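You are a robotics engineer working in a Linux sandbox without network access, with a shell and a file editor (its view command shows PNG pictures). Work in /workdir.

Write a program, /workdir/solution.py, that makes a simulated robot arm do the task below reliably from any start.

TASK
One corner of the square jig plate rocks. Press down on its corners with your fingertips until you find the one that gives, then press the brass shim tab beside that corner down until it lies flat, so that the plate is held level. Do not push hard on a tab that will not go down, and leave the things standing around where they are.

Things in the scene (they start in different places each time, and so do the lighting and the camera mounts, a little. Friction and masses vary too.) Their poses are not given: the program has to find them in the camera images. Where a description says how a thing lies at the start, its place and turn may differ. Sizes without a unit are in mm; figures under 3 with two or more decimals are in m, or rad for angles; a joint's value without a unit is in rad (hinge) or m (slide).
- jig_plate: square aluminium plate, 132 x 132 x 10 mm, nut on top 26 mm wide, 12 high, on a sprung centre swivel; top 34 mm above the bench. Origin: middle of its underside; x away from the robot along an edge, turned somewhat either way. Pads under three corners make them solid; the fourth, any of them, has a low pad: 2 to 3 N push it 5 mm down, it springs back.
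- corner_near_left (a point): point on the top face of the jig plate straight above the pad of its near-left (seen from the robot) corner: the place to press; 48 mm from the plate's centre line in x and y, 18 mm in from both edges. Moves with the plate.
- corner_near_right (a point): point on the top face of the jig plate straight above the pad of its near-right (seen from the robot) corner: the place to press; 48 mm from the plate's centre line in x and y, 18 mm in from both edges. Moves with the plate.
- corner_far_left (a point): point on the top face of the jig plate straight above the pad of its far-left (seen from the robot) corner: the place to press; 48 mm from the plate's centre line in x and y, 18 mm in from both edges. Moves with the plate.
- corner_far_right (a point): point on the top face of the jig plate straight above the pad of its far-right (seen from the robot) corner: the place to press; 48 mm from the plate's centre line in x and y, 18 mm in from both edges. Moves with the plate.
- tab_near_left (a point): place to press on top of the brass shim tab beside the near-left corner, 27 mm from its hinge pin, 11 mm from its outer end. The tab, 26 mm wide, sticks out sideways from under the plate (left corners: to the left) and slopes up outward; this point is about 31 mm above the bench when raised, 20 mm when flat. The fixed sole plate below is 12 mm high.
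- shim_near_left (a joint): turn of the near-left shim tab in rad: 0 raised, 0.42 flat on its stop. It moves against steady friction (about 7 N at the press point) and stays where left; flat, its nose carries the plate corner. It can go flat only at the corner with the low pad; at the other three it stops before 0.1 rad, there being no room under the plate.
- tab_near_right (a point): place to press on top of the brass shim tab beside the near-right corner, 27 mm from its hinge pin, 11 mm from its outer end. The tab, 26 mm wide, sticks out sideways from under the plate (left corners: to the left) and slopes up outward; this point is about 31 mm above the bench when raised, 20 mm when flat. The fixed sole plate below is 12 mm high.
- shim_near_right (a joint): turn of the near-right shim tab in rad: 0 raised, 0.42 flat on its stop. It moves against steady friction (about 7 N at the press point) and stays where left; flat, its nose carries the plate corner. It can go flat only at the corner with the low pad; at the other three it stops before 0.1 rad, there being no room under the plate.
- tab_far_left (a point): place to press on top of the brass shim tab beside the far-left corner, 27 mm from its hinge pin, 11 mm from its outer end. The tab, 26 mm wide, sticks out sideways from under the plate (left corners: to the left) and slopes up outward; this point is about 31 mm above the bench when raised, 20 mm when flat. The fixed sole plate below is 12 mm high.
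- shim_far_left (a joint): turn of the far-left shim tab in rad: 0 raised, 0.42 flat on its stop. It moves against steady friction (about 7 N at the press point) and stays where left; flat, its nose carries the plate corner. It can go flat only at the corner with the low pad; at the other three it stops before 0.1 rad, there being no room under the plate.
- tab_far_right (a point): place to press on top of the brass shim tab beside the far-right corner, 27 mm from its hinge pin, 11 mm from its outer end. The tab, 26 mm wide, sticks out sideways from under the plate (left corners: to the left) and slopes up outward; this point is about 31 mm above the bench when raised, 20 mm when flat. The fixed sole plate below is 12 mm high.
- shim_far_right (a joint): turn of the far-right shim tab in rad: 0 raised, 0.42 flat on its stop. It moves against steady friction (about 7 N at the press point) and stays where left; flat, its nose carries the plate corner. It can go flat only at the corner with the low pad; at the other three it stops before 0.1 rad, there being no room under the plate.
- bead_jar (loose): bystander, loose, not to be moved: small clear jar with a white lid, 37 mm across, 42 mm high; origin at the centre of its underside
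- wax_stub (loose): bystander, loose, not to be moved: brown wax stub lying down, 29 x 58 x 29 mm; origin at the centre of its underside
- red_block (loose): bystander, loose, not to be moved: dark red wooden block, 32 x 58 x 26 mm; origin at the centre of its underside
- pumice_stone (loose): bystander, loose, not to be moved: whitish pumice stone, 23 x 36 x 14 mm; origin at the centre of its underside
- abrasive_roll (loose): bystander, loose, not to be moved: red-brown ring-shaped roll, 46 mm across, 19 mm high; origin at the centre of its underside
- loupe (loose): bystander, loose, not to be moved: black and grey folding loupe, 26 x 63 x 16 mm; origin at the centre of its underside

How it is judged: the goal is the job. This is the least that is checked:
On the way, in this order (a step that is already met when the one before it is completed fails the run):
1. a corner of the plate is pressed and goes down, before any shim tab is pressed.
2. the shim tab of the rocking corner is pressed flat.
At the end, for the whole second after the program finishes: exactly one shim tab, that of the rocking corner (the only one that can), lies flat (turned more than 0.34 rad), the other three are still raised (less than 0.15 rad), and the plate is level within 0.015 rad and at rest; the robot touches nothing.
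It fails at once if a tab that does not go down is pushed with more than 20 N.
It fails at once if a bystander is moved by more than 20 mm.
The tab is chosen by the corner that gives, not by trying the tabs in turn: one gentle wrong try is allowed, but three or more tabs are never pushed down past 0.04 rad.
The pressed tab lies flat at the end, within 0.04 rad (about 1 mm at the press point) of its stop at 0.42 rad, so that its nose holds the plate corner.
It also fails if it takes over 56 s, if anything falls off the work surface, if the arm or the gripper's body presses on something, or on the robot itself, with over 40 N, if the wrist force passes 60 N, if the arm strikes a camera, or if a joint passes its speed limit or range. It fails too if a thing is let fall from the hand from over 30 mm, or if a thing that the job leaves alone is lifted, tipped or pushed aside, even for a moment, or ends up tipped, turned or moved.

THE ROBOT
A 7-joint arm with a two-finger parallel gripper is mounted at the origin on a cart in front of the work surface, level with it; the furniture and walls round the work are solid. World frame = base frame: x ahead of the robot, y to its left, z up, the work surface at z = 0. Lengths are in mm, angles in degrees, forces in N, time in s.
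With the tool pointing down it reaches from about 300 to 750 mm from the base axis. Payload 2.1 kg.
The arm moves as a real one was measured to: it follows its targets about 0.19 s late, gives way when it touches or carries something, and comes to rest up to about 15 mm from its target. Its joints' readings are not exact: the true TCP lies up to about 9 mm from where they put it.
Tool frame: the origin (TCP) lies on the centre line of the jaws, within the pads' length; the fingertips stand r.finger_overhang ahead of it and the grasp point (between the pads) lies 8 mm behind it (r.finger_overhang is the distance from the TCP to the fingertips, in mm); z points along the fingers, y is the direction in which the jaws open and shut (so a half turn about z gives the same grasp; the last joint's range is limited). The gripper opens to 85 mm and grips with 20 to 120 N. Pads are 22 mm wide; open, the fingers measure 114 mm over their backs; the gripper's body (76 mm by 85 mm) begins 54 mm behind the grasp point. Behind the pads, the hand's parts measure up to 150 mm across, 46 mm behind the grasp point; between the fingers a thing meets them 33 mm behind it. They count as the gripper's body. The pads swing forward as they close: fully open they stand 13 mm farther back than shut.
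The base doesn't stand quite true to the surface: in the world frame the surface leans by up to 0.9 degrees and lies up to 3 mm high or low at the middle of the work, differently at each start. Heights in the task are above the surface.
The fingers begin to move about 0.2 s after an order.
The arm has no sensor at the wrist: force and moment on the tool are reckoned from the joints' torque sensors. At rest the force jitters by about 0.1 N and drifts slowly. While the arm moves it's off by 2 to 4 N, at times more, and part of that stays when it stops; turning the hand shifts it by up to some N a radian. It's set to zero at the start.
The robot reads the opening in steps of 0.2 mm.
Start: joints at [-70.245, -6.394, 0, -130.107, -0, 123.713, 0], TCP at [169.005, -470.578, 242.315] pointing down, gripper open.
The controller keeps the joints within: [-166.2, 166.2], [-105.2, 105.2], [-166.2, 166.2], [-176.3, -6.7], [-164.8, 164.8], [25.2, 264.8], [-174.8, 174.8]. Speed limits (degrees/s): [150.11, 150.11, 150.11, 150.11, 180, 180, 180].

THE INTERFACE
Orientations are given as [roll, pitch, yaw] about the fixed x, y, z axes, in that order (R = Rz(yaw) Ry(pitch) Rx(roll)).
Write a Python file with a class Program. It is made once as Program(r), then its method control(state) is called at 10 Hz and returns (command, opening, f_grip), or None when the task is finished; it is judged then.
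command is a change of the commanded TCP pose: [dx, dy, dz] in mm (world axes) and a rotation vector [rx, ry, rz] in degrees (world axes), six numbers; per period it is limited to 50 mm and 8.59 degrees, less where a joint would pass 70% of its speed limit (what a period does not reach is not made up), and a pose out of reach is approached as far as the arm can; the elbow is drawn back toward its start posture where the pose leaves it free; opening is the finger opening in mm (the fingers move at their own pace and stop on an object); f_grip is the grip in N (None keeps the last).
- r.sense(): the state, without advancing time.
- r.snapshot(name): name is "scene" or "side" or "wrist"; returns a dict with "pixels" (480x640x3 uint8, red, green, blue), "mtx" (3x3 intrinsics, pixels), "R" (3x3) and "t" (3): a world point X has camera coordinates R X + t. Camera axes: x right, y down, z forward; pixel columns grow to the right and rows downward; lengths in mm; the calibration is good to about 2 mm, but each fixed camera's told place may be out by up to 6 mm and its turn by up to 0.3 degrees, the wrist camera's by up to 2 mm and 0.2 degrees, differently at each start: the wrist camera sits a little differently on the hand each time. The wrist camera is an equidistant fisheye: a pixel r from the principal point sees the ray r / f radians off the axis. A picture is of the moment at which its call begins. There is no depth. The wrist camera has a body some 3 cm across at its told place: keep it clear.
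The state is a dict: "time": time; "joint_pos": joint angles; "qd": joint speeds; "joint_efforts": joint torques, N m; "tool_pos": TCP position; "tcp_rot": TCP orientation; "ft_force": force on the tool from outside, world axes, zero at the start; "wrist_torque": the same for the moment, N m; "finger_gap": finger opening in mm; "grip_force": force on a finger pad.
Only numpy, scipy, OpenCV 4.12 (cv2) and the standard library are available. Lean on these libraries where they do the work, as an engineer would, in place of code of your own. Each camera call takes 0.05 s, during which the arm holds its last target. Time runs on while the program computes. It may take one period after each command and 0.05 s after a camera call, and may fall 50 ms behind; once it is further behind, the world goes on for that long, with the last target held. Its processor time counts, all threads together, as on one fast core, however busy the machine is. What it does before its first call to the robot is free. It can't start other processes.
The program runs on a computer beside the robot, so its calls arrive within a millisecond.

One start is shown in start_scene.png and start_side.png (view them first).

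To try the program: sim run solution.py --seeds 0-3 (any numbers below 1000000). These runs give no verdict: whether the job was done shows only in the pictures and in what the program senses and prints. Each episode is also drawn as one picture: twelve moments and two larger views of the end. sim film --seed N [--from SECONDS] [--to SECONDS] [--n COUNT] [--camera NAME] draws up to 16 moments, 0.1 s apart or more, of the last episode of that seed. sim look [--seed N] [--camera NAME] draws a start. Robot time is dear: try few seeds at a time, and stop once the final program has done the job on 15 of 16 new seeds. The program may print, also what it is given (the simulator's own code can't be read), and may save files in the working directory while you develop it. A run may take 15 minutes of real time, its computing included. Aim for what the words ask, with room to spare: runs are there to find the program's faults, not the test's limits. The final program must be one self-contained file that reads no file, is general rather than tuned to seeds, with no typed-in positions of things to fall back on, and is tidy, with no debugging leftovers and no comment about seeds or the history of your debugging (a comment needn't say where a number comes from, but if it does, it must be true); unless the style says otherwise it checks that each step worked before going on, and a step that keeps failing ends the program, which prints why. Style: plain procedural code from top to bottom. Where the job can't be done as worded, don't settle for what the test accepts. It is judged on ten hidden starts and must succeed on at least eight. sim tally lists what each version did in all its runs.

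View /workdir/start_scene.png

View /workdir/start_side.png

```bash
cd /workdir; ls -la; sim --help; sim run --help; sim look --help; sim film --help; nproc; python3 -c "import matplotlib; print(1)"
```

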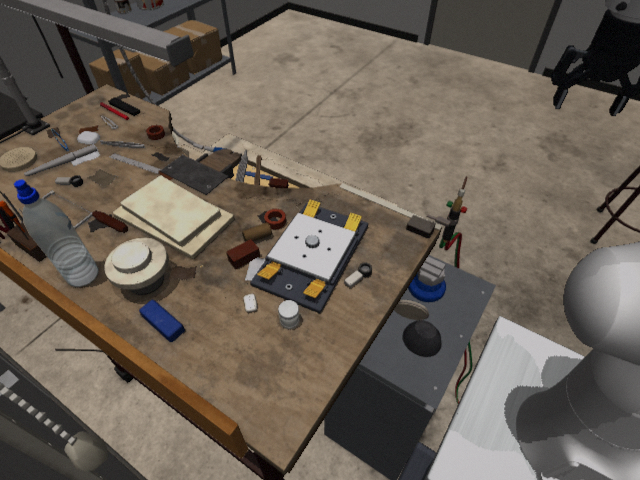

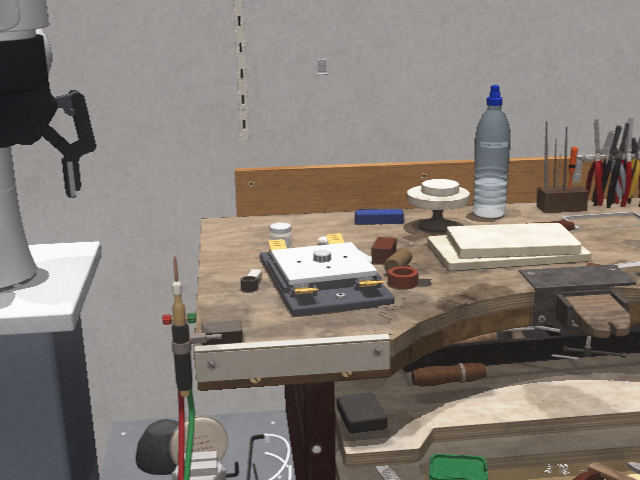

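```text
total 968
drwxr-xr-x  3 agent agent   4096 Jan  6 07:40 .
drwxr-xr-x 23 root  root    4096 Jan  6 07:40 ..
drwxr-xr-x  2 agent agent   4096 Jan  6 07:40 pics
-rw-r--r--  1 agent agent 506197 Jan  1  1970 start_scene.png
-rw-r--r--  1 agent agent 468133 Jan  1  1970 start_side.png
usage: sim [-h] {run,look,film,tally} ...

positional arguments:
  {run,look,film,tally}

options:
  -h, --help            show this help message and exit
usage: sim run [-h] [--seeds SEEDS] [--film] program

positional arguments:
  program

options:
  -h, --help     show this help message and exit
  --seeds SEEDS
  --film
usage: sim look [-h] [--seed SEED] [--camera CAMERA]

options:
  -h, --help       show this help message and exit
  --seed SEED
  --camera CAMERA
usage: sim film [-h] [--seed SEED] [--from START] [--to STOP] [--n N]
                [--camera CAMERA]

options:
  -h, --help       show this help message and exit
  --seed SEED
  --from START
  --to STOP
  --n N
  --camera CAMERA
4
Traceback (most recent call last):
  File "<string>", line 1, in <module>
    import matplotlib; print(1)
    ^^^^^^^^^^^^^^^^^
ModuleNotFoundError: No module named 'matplotlib'
```

```bash
cd /workdir; for s in 1 2 3; do sim look --seed $s; done; sim look --seed 1 --camera wrist; ls pics; sim tally
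```

```text
picture: /workdir/pics/look_1.png
picture: /workdir/pics/look_2.png
picture: /workdir/pics/look_3.png
picture: /workdir/pics/look_4.png
look_1.png
look_2.png
look_3.png
look_4.png
no runs yet
```

View /workdir/pics/look_1.png

View /workdir/pics/look_2.png

View /workdir/pics/look_3.png

View /workdir/pics/look_4.png

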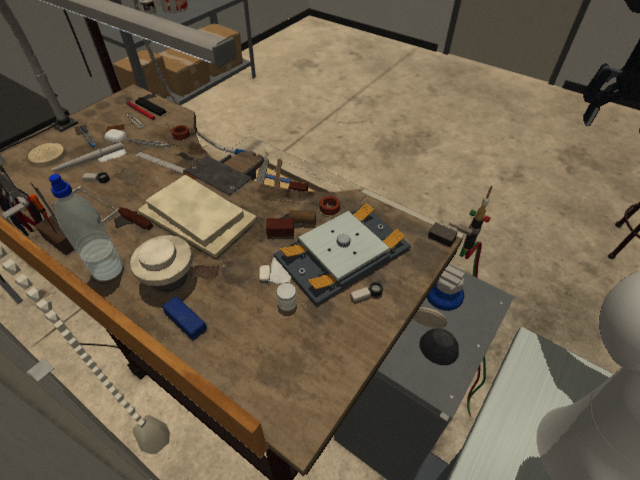

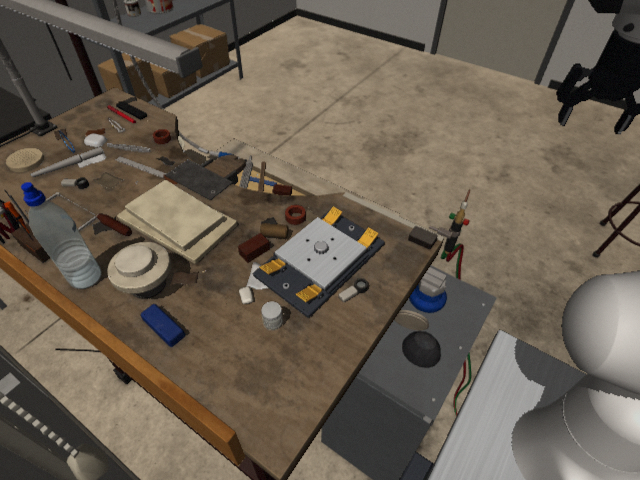

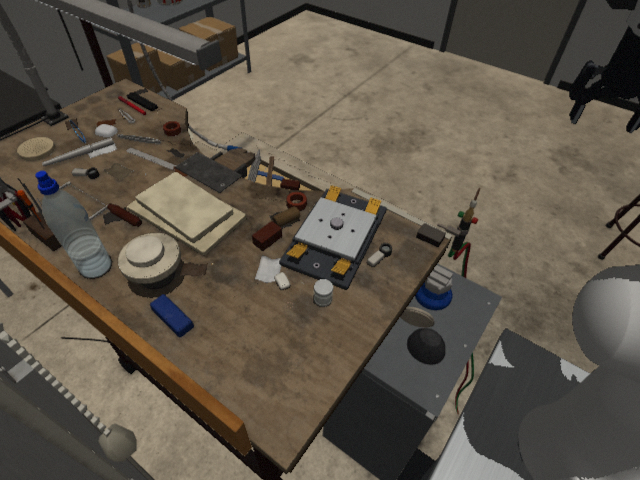

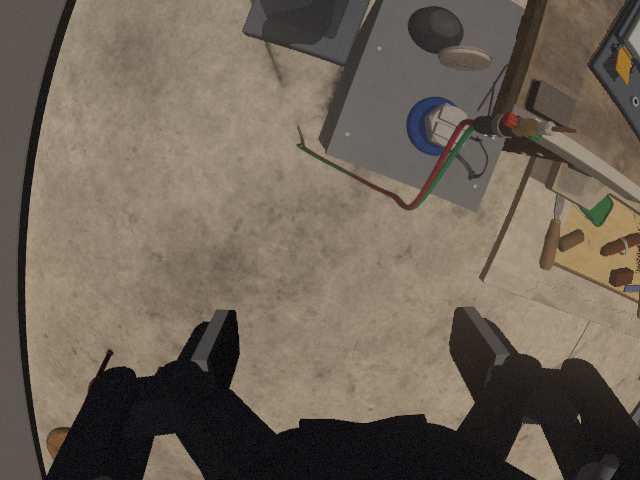

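```bash
cd /workdir; mkdir -p d; cat > dump.py <<'E'
import numpy as np, pickle, time
class Program:
    def __init__(s,r):
        s.r=r
    def control(s,st):
        r=s.r
        d={n:r.snapshot(n) for n in ('scene','side','wrist')}
        d['st']=st
        pickle.dump(d,open('d/start_%d.pkl'%time.time_ns(),'wb'))
        np.set_printoptions(precision=3,suppress=True)
        print(st, r.finger_overhang, [a for a in dir(r) if a[0]!='_'])
        for n in ('scene','side','wrist'):
            c=d[n]; print(n,c.keys(),c['mtx'],c['R'],-c['R'].T@c['t'])
        return None
E
sim run dump.py --seeds 0-3; ls d pics
```

```text
seed 0: ran (1.45 s)
  peaks (forces smoothed over 0.04 s; joint_speed as a share of its limit): {'wrist_N': 0.04, 'joint_speed': 0.0}
  printed:
    {'time': 0.0, 'joint_pos': array([ -70.245,   -6.273,    0.   , -130.127,   -0.   ,  123.722,
              0.   ]), 'qd': array([-0.203, -0.072, -0.166, -0.024,  0.08 ,  0.307,  0.019]), 'joint_efforts': array([ -0.115, -26.77 ,  -0.185,  23.214,   0.665,   2.48 ,   0.079]), 'tool_pos': array([ 168.908, -470.305,  241.122]), 'tcp_rot': array([180.   ,   0.131, -70.245]), 'ft_force': array([0., 0., 0.]), 'wrist_torque': array([-0.002, -0.001, -0.003]), 'grip_force': 0.0, 'finger_gap': 85.491} 11.0 ['PlanningError', 'finger_overhang', 'sense', 'snapshot']
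    scene dict_keys(['pixels', 'mtx', 'R', 't']) [[430.739   0.    314.691]
     [  0.    430.739 242.827]
     [  0.      0.      1.   ]] [[-0.845 -0.534 -0.021]
     [-0.39   0.643 -0.66 ]
     [ 0.366 -0.549 -0.751]] [196.586 362.783 680.646]
    side dict_keys(['pixels', 'mtx', 'R', 't']) [[876.566   0.    324.009]
     [  0.    876.566 245.472]
     [  0.      0.      1.   ]] [[ 0.993 -0.119 -0.023]
     [-0.059 -0.309 -0.949]
     [ 0.106  0.943 -0.314]] [  378.451 -1324.464   470.25 ]
    wrist dict_keys(['pixels', 'mtx', 'R', 't']) [[383.841   0.    319.449]
     [  0.    383.841 240.084]
     [  0.      0.      1.   ]] [[ 0.942  0.337  0.   ]
     [ 0.321 -0.899  0.297]
     [ 0.1   -0.28  -0.955]] [ 132.451 -402.936  372.896]
seed 1: ran (1.45 s)
  peaks (forces smoothed over 0.04 s; joint_speed as a share of its limit): {'wrist_N': 0.04, 'joint_speed': 0.0}
  printed:
    {'time': 0.0, 'joint_pos': array([ -70.245,   -6.274,    0.   , -130.127,    0.   ,  123.723,
             -0.   ]), 'qd': array([-0.179,  0.02 ,  0.229,  0.205,  0.118,  0.158,  0.095]), 'joint_efforts': array([  0.284, -26.832,   0.273,  23.238,   0.715,   2.49 ,   0.078]), 'tool_pos': array([ 168.908, -470.306,  241.124]), 'tcp_rot': array([-180.   ,    0.13 ,  -70.244]), 'ft_force': array([0., 0., 0.]), 'wrist_torque': array([ 0.003, -0.008,  0.002]), 'grip_force': 0.0, 'finger_gap': 85.491} 11.0 ['PlanningError', 'finger_overhang', 'sense', 'snapshot']
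    scene dict_keys(['pixels', 'mtx', 'R', 't']) [[430.739   0.    314.691]
     [  0.    430.739 242.827]
     [  0.      0.      1.   ]] [[-0.807 -0.59   0.006]
     [-0.447  0.604 -0.659]
     [ 0.385 -0.535 -0.752]] [221.008 387.391 680.127]
    side dict_keys(['pixels', 'mtx', 'R', 't']) [[876.566   0.    324.009]
     [  0.    876.566 245.472]
     [  0.      0.      1.   ]] [[ 0.994 -0.104 -0.023]
     [-0.058 -0.352 -0.934]
     [ 0.089  0.93  -0.356]] [  402.157 -1315.089   503.542]
    wrist dict_keys(['pixels', 'mtx', 'R', 't']) [[383.841   0.    319.449]
     [  0.    383.841 240.084]
     [  0.      0.      1.   ]] [[ 0.942  0.337  0.   ]
     [ 0.321 -0.899  0.297]
     [ 0.1   -0.28  -0.955]] [ 132.45  -402.935  372.9  ]
seed 2: ran (1.45 s)
  peaks (forces smoothed over 0.04 s; joint_speed as a share of its limit): {'wrist_N': 0.06, 'joint_speed': 0.0}
  printed:
    {'time': 0.0, 'joint_pos': array([ -70.244,   -6.273,    0.   , -130.127,   -0.   ,  123.723,
              0.   ]), 'qd': array([ 0.13 ,  0.057,  0.116, -0.178,  0.099,  0.041,  0.062]), 'joint_efforts': array([ -0.208, -26.74 ,  -0.341,  23.222,   0.678,   2.485,   0.022]), 'tool_pos': array([ 168.913, -470.308,  241.12 ]), 'tcp_rot': array([180.   ,   0.131, -70.244]), 'ft_force': array([0., 0., 0.]), 'wrist_torque': array([ 0.001,  0.004, -0.002]), 'grip_force': 0.0, 'finger_gap': 85.491} 11.0 ['PlanningError', 'finger_overhang', 'sense', 'snapshot']
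    scene dict_keys(['pixels', 'mtx', 'R', 't']) [[430.739   0.    314.691]
     [  0.    430.739 242.827]
     [  0.      0.      1.   ]] [[-0.818 -0.575 -0.007]
     [-0.43   0.62  -0.657]
     [ 0.382 -0.534 -0.754]] [189.938 361.029 685.908]
    side dict_keys(['pixels', 'mtx', 'R', 't']) [[876.566   0.    324.009]
     [  0.    876.566 245.472]
     [  0.      0.      1.   ]] [[ 0.994 -0.11  -0.015]
     [-0.048 -0.307 -0.95 ]
     [ 0.1    0.945 -0.311]] [  399.7   -1325.645   482.327]
    wrist dict_keys(['pixels', 'mtx', 'R', 't']) [[383.841   0.    319.449]
     [  0.    383.841 240.084]
     [  0.      0.      1.   ]] [[ 0.942  0.337  0.   ]
     [ 0.321 -0.899  0.297]
     [ 0.1   -0.28  -0.955]] [ 132.451 -402.936  372.894]
seed 3: ran (1.45 s)
  peaks (forces smoothed over 0.04 s; joint_speed as a share of its limit): {'wrist_N': 0.06, 'joint_speed': 0.0}
  printed:
    {'time': 0.0, 'joint_pos': array([ -70.244,   -6.275,    0.   , -130.127,    0.   ,  123.723,
              0.   ]), 'qd': array([ 0.023,  0.1  , -0.051, -0.093, -0.004, -0.12 ,  0.009]), 'joint_efforts': array([ -0.399, -26.969,  -0.581,  23.083,   0.669,   2.496,   0.09 ]), 'tool_pos': array([ 168.911, -470.304,  241.131]), 'tcp_rot': array([-180.   ,    0.13 ,  -70.245]), 'ft_force': array([0., 0., 0.]), 'wrist_torque': array([-0.002, -0.003, -0.005]), 'grip_force': 0.0, 'finger_gap': 85.491} 11.0 ['PlanningError', 'finger_overhang', 'sense', 'snapshot']
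    scene dict_keys(['pixels', 'mtx', 'R', 't']) [[430.739   0.    314.691]
     [  0.    430.739 242.827]
     [  0.      0.      1.   ]] [[-0.805 -0.593  0.001]
     [-0.444  0.602 -0.664]
     [ 0.393 -0.535 -0.748]] [191.116 376.872 681.75 ]
    side dict_keys(['pixels', 'mtx', 'R', 't']) [[876.566   0.    324.009]
     [  0.    876.566 245.472]
     [  0.      0.      1.   ]] [[ 0.993 -0.112  0.041]
     [ 0.001 -0.336 -0.942]
     [ 0.119  0.935 -0.334]] [  370.69  -1325.116   482.924]
    wrist dict_keys(['pixels', 'mtx', 'R', 't']) [[383.841   0.    319.449]
     [  0.    383.841 240.084]
     [  0.      0.      1.   ]] [[ 0.942  0.337  0.   ]
     [ 0.321 -0.899  0.297]
     [ 0.1   -0.28  -0.955]] [ 132.451 -402.931  372.904]
4 run
d:
start_1799221274581852188.pkl
start_1799221274620772366.pkl
start_1799221274727494215.pkl
start_1799221276116925086.pkl

pics:
look_1.png
look_2.png
look_3.png
look_4.png
```

```bash
cd /workdir; cat > ortho.py <<'E'
import numpy as np, pickle, glob, cv2
rows=[]
for f in sorted(glob.glob('d/start_*')):
    d=pickle.load(open(f,'rb')); ims=[]
    for n in ('scene','side'):
        c=d[n]
        xs,ys=np.meshgrid(np.arange(750,300,-1.),np.arange(200,-250,-1.),indexing='ij')
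        P=np.stack([xs,ys,np.full_like(xs,34)],-1)@c['R'].T+c['t']
        uv=(P@c['mtx'].T); uv=(uv[...,:2]/uv[...,2:]).astype('f')
        ims.append(cv2.remap(c['pixels'],uv[...,0],uv[...,1],cv2.INTER_CUBIC))
    rows.append(np.vstack(ims))
cv2.imwrite('o.png',np.hstack(rows)[...,::-1])
E
python3 ortho.py
```

View /workdir/o.png

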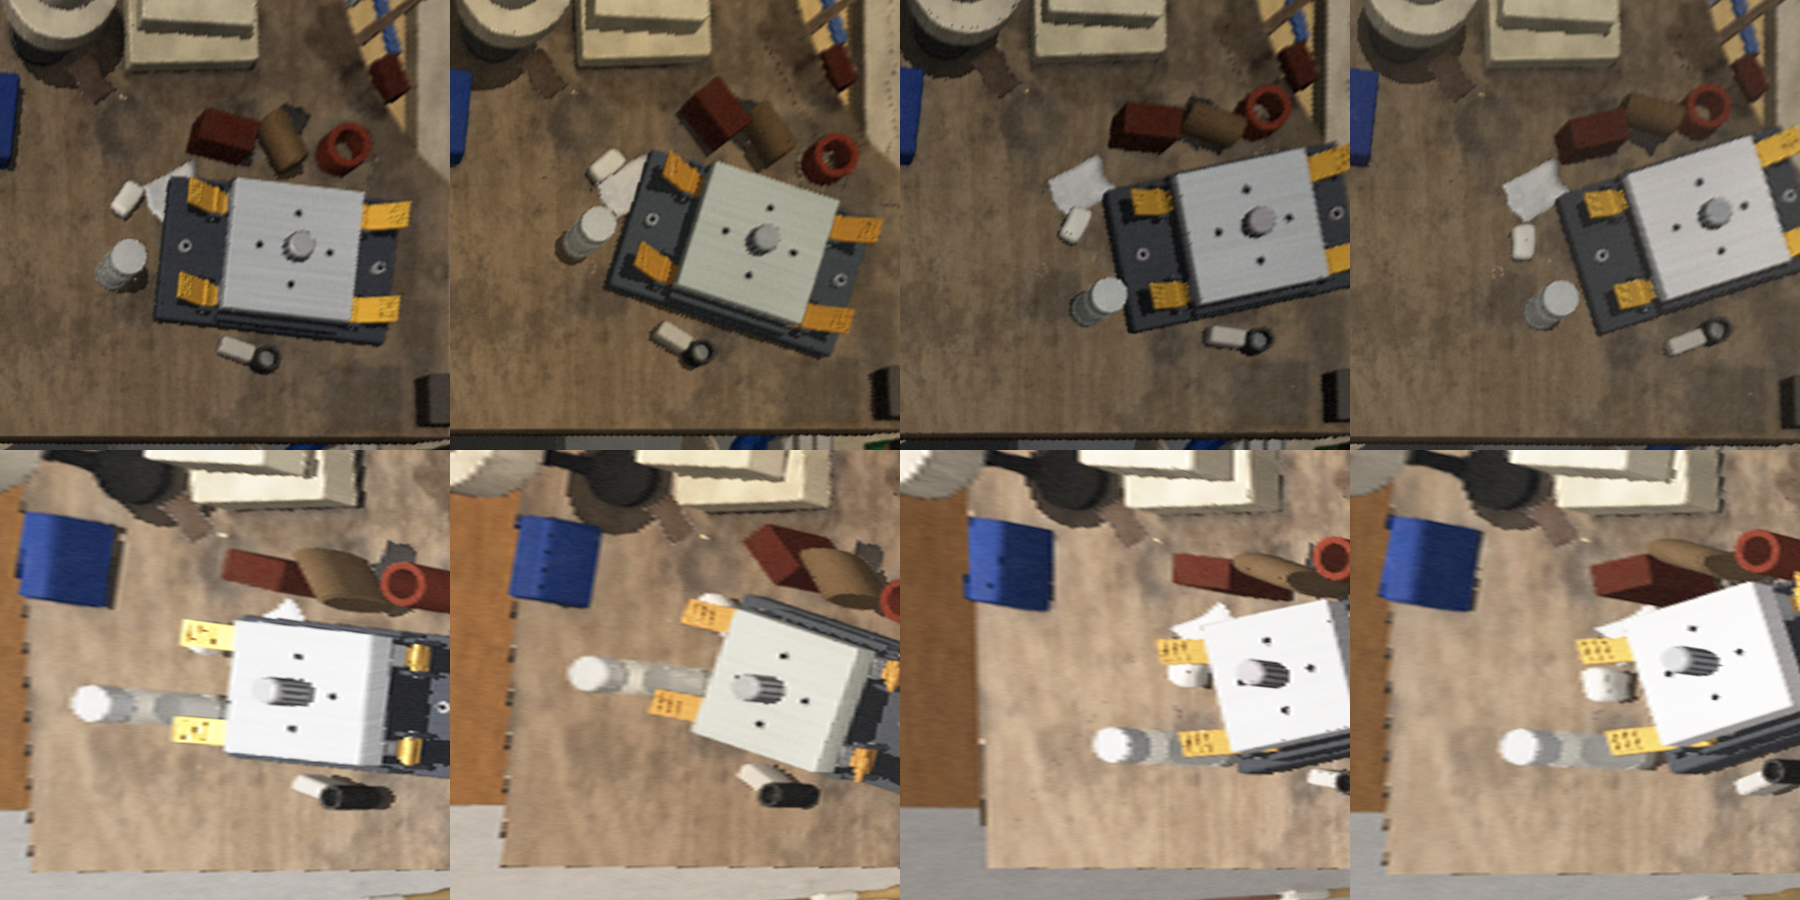

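```bash
cd /workdir; cat > base.py <<'E'
import cv2
import numpy as np
from scipy.spatial.transform import Rotation
PLATE_TOP=34.;HALF=66.
def project(shot, points, fisheye=False):
    p = points @ shot["R"].T + shot["t"]
    xy = p[..., :2] / p[..., 2:]
    if fisheye:
        radius = np.maximum(np.linalg.norm(xy, axis=-1, keepdims=True), 1e-9)
        xy = xy * np.arctan(radius) / radius
    return xy * np.diag(shot["mtx"])[:2] + shot["mtx"][:2, 2]
def find_plate(shot):
    cell=2.5
    xs, ys = np.arange(200, 850, cell), np.arange(-500, 500, cell)
    grid = np.stack(np.meshgrid(xs, ys, [PLATE_TOP], indexing="ij"), -1)[:, :, 0]
    uv = project(shot, grid).astype(np.float32)
    rgb = cv2.remap(shot["pixels"], uv, None, cv2.INTER_LINEAR).astype(np.float32)
    white = rgb.min(axis=2)
    brass = np.clip((rgb[...,0]+rgb[...,1])/2 - 2*rgb[...,2], 0, None)
    span = np.arange(-125, 125.1, cell)
    gx, gy = np.meshgrid(span, span, indexing="ij")
    best=(-1,)
    for yaw in np.radians(np.arange(-45, 46, 3)):
        x = np.abs(gx*np.cos(yaw)+gy*np.sin(yaw)); y=np.abs(gy*np.cos(yaw)-gx*np.sin(yaw))
        plate=((x<HALF)&(y<HALF)).astype(np.float32)
        tabs=((abs(x-48)<13)&(y>72)&(y<110)).astype(np.float32)
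        sc=cv2.matchTemplate(white,plate,cv2.TM_CCOEFF_NORMED).clip(0)*cv2.matchTemplate(brass,tabs,cv2.TM_CCOEFF_NORMED).clip(0)
        _,top,_,(c,r_)=cv2.minMaxLoc(sc)
        if top>best[0]: best=(top,np.array([xs[r_]+125,ys[c]+125,PLATE_TOP]),yaw)
    return best
if __name__=='__main__':
    import pickle,glob,time
    for f in sorted(glob.glob('d/start_*')):
        t=time.process_time();b=find_plate(pickle.load(open(f,'rb'))['scene']);print(b,np.degrees(b[2]),time.process_time()-t)
E
python3 base.py
sed '/^if __name__/,$d' base.py > exp1.py; cat >> exp1.py <<'E'
import pickle,time
LOG=[];SH=[]
def job(r):
    st=r.sense()
    cmd=st['tool_pos'].copy(); rot=Rotation.from_euler('xyz',st['tcp_rot'],degrees=True)
    _,c,yaw=find_plate(r.snapshot('scene'))
    Rz=Rotation.from_euler('z',yaw); goal=Rz*Rotation.from_euler('x',np.pi)
    def step(d,w=np.zeros(3),tag=''):
        nonlocal cmd
        cmd=cmd+d
        s=yield np.r_[d,w]
        LOG.append((tag,cmd.copy(),s)); return s
    def glide(p,n,w=np.zeros(3),tag=''):
        d=p-cmd; u=np.diff((1-np.cos(np.linspace(0,np.pi,n+1)))/2)
        for k in u: yield from step(d*k,w*k,tag)
    def wait(n,tag='wait'):
        for _ in range(n): yield from step(np.zeros(3),tag=tag)
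    def snap(tag): SH.append((tag,r.snapshot('wrist'),r.sense(),c,yaw))
    look=c+Rz.apply([50,0,0])
    yield from glide(np.r_[look[:2],220],28,(goal*rot.inv()).as_rotvec(degrees=True),'go')
    yield from glide(np.r_[look[:2],130],10,tag='down')
    yield from wait(10); snap('look')
    for sx,sy in((-1,1),(1,1),(1,-1),(-1,-1)):
        p=c+Rz.apply([48*sx,48*sy,11+20])
        yield from glide(p,12,tag='over'); yield from wait(8)
        s=r.sense(); yield from glide(cmd+p-s['tool_pos'],4,tag='fix'); yield from wait(6)
        snap('over'); f0=r.sense()['ft_force'][2]
        for i in range(60):
            s=yield from step(np.array([0,0,-1.]),tag='press')
            if s['ft_force'][2]-f0>8: break
        yield from wait(6,'hold'); snap('press')
        yield from glide(np.r_[cmd[:2],p[2]+5],6,tag='up')
    yield from wait(5)
class Program:
    def __init__(s,r): s.g=job(r); s.first=True
    def control(s,st):
        try:
            c=s.g.send(None if s.first else st); s.first=False
        except StopIteration:
            pickle.dump((LOG,SH),open('d/e1_%d.pkl'%time.time_ns(),'wb')); return None
        return c,0.,40.
E
sim run exp1.py --seeds 1
```

```text
(0.7690126299858093, array([497.5, -92.5,  34. ]), np.float64(-0.10471975511965978)) -6.000000000000001 0.19074660100000007
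(0.7196652293205261, array([ 505., -105.,   34.]), np.float64(-0.3141592653589793)) -18.0 0.1414906330000001
(0.731126606464386, array([ 522.5, -150. ,   34. ]), np.float64(0.20943951023931956)) 12.000000000000002 0.13742712899999998
(0.772967517375946, array([ 530. , -157.5,   34. ]), np.float64(0.3141592653589793)) 18.0 0.14126042300000008
seed 1: ran (39.58 s, 0.07 s of it while the program computed)
  peaks (forces smoothed over 0.04 s; joint_speed as a share of its limit): {'wrist_N': 9.89, 'joint_speed': 0.16}
seed 1 drawn, picture: /workdir/pics/film_5_1.png
1 run
```

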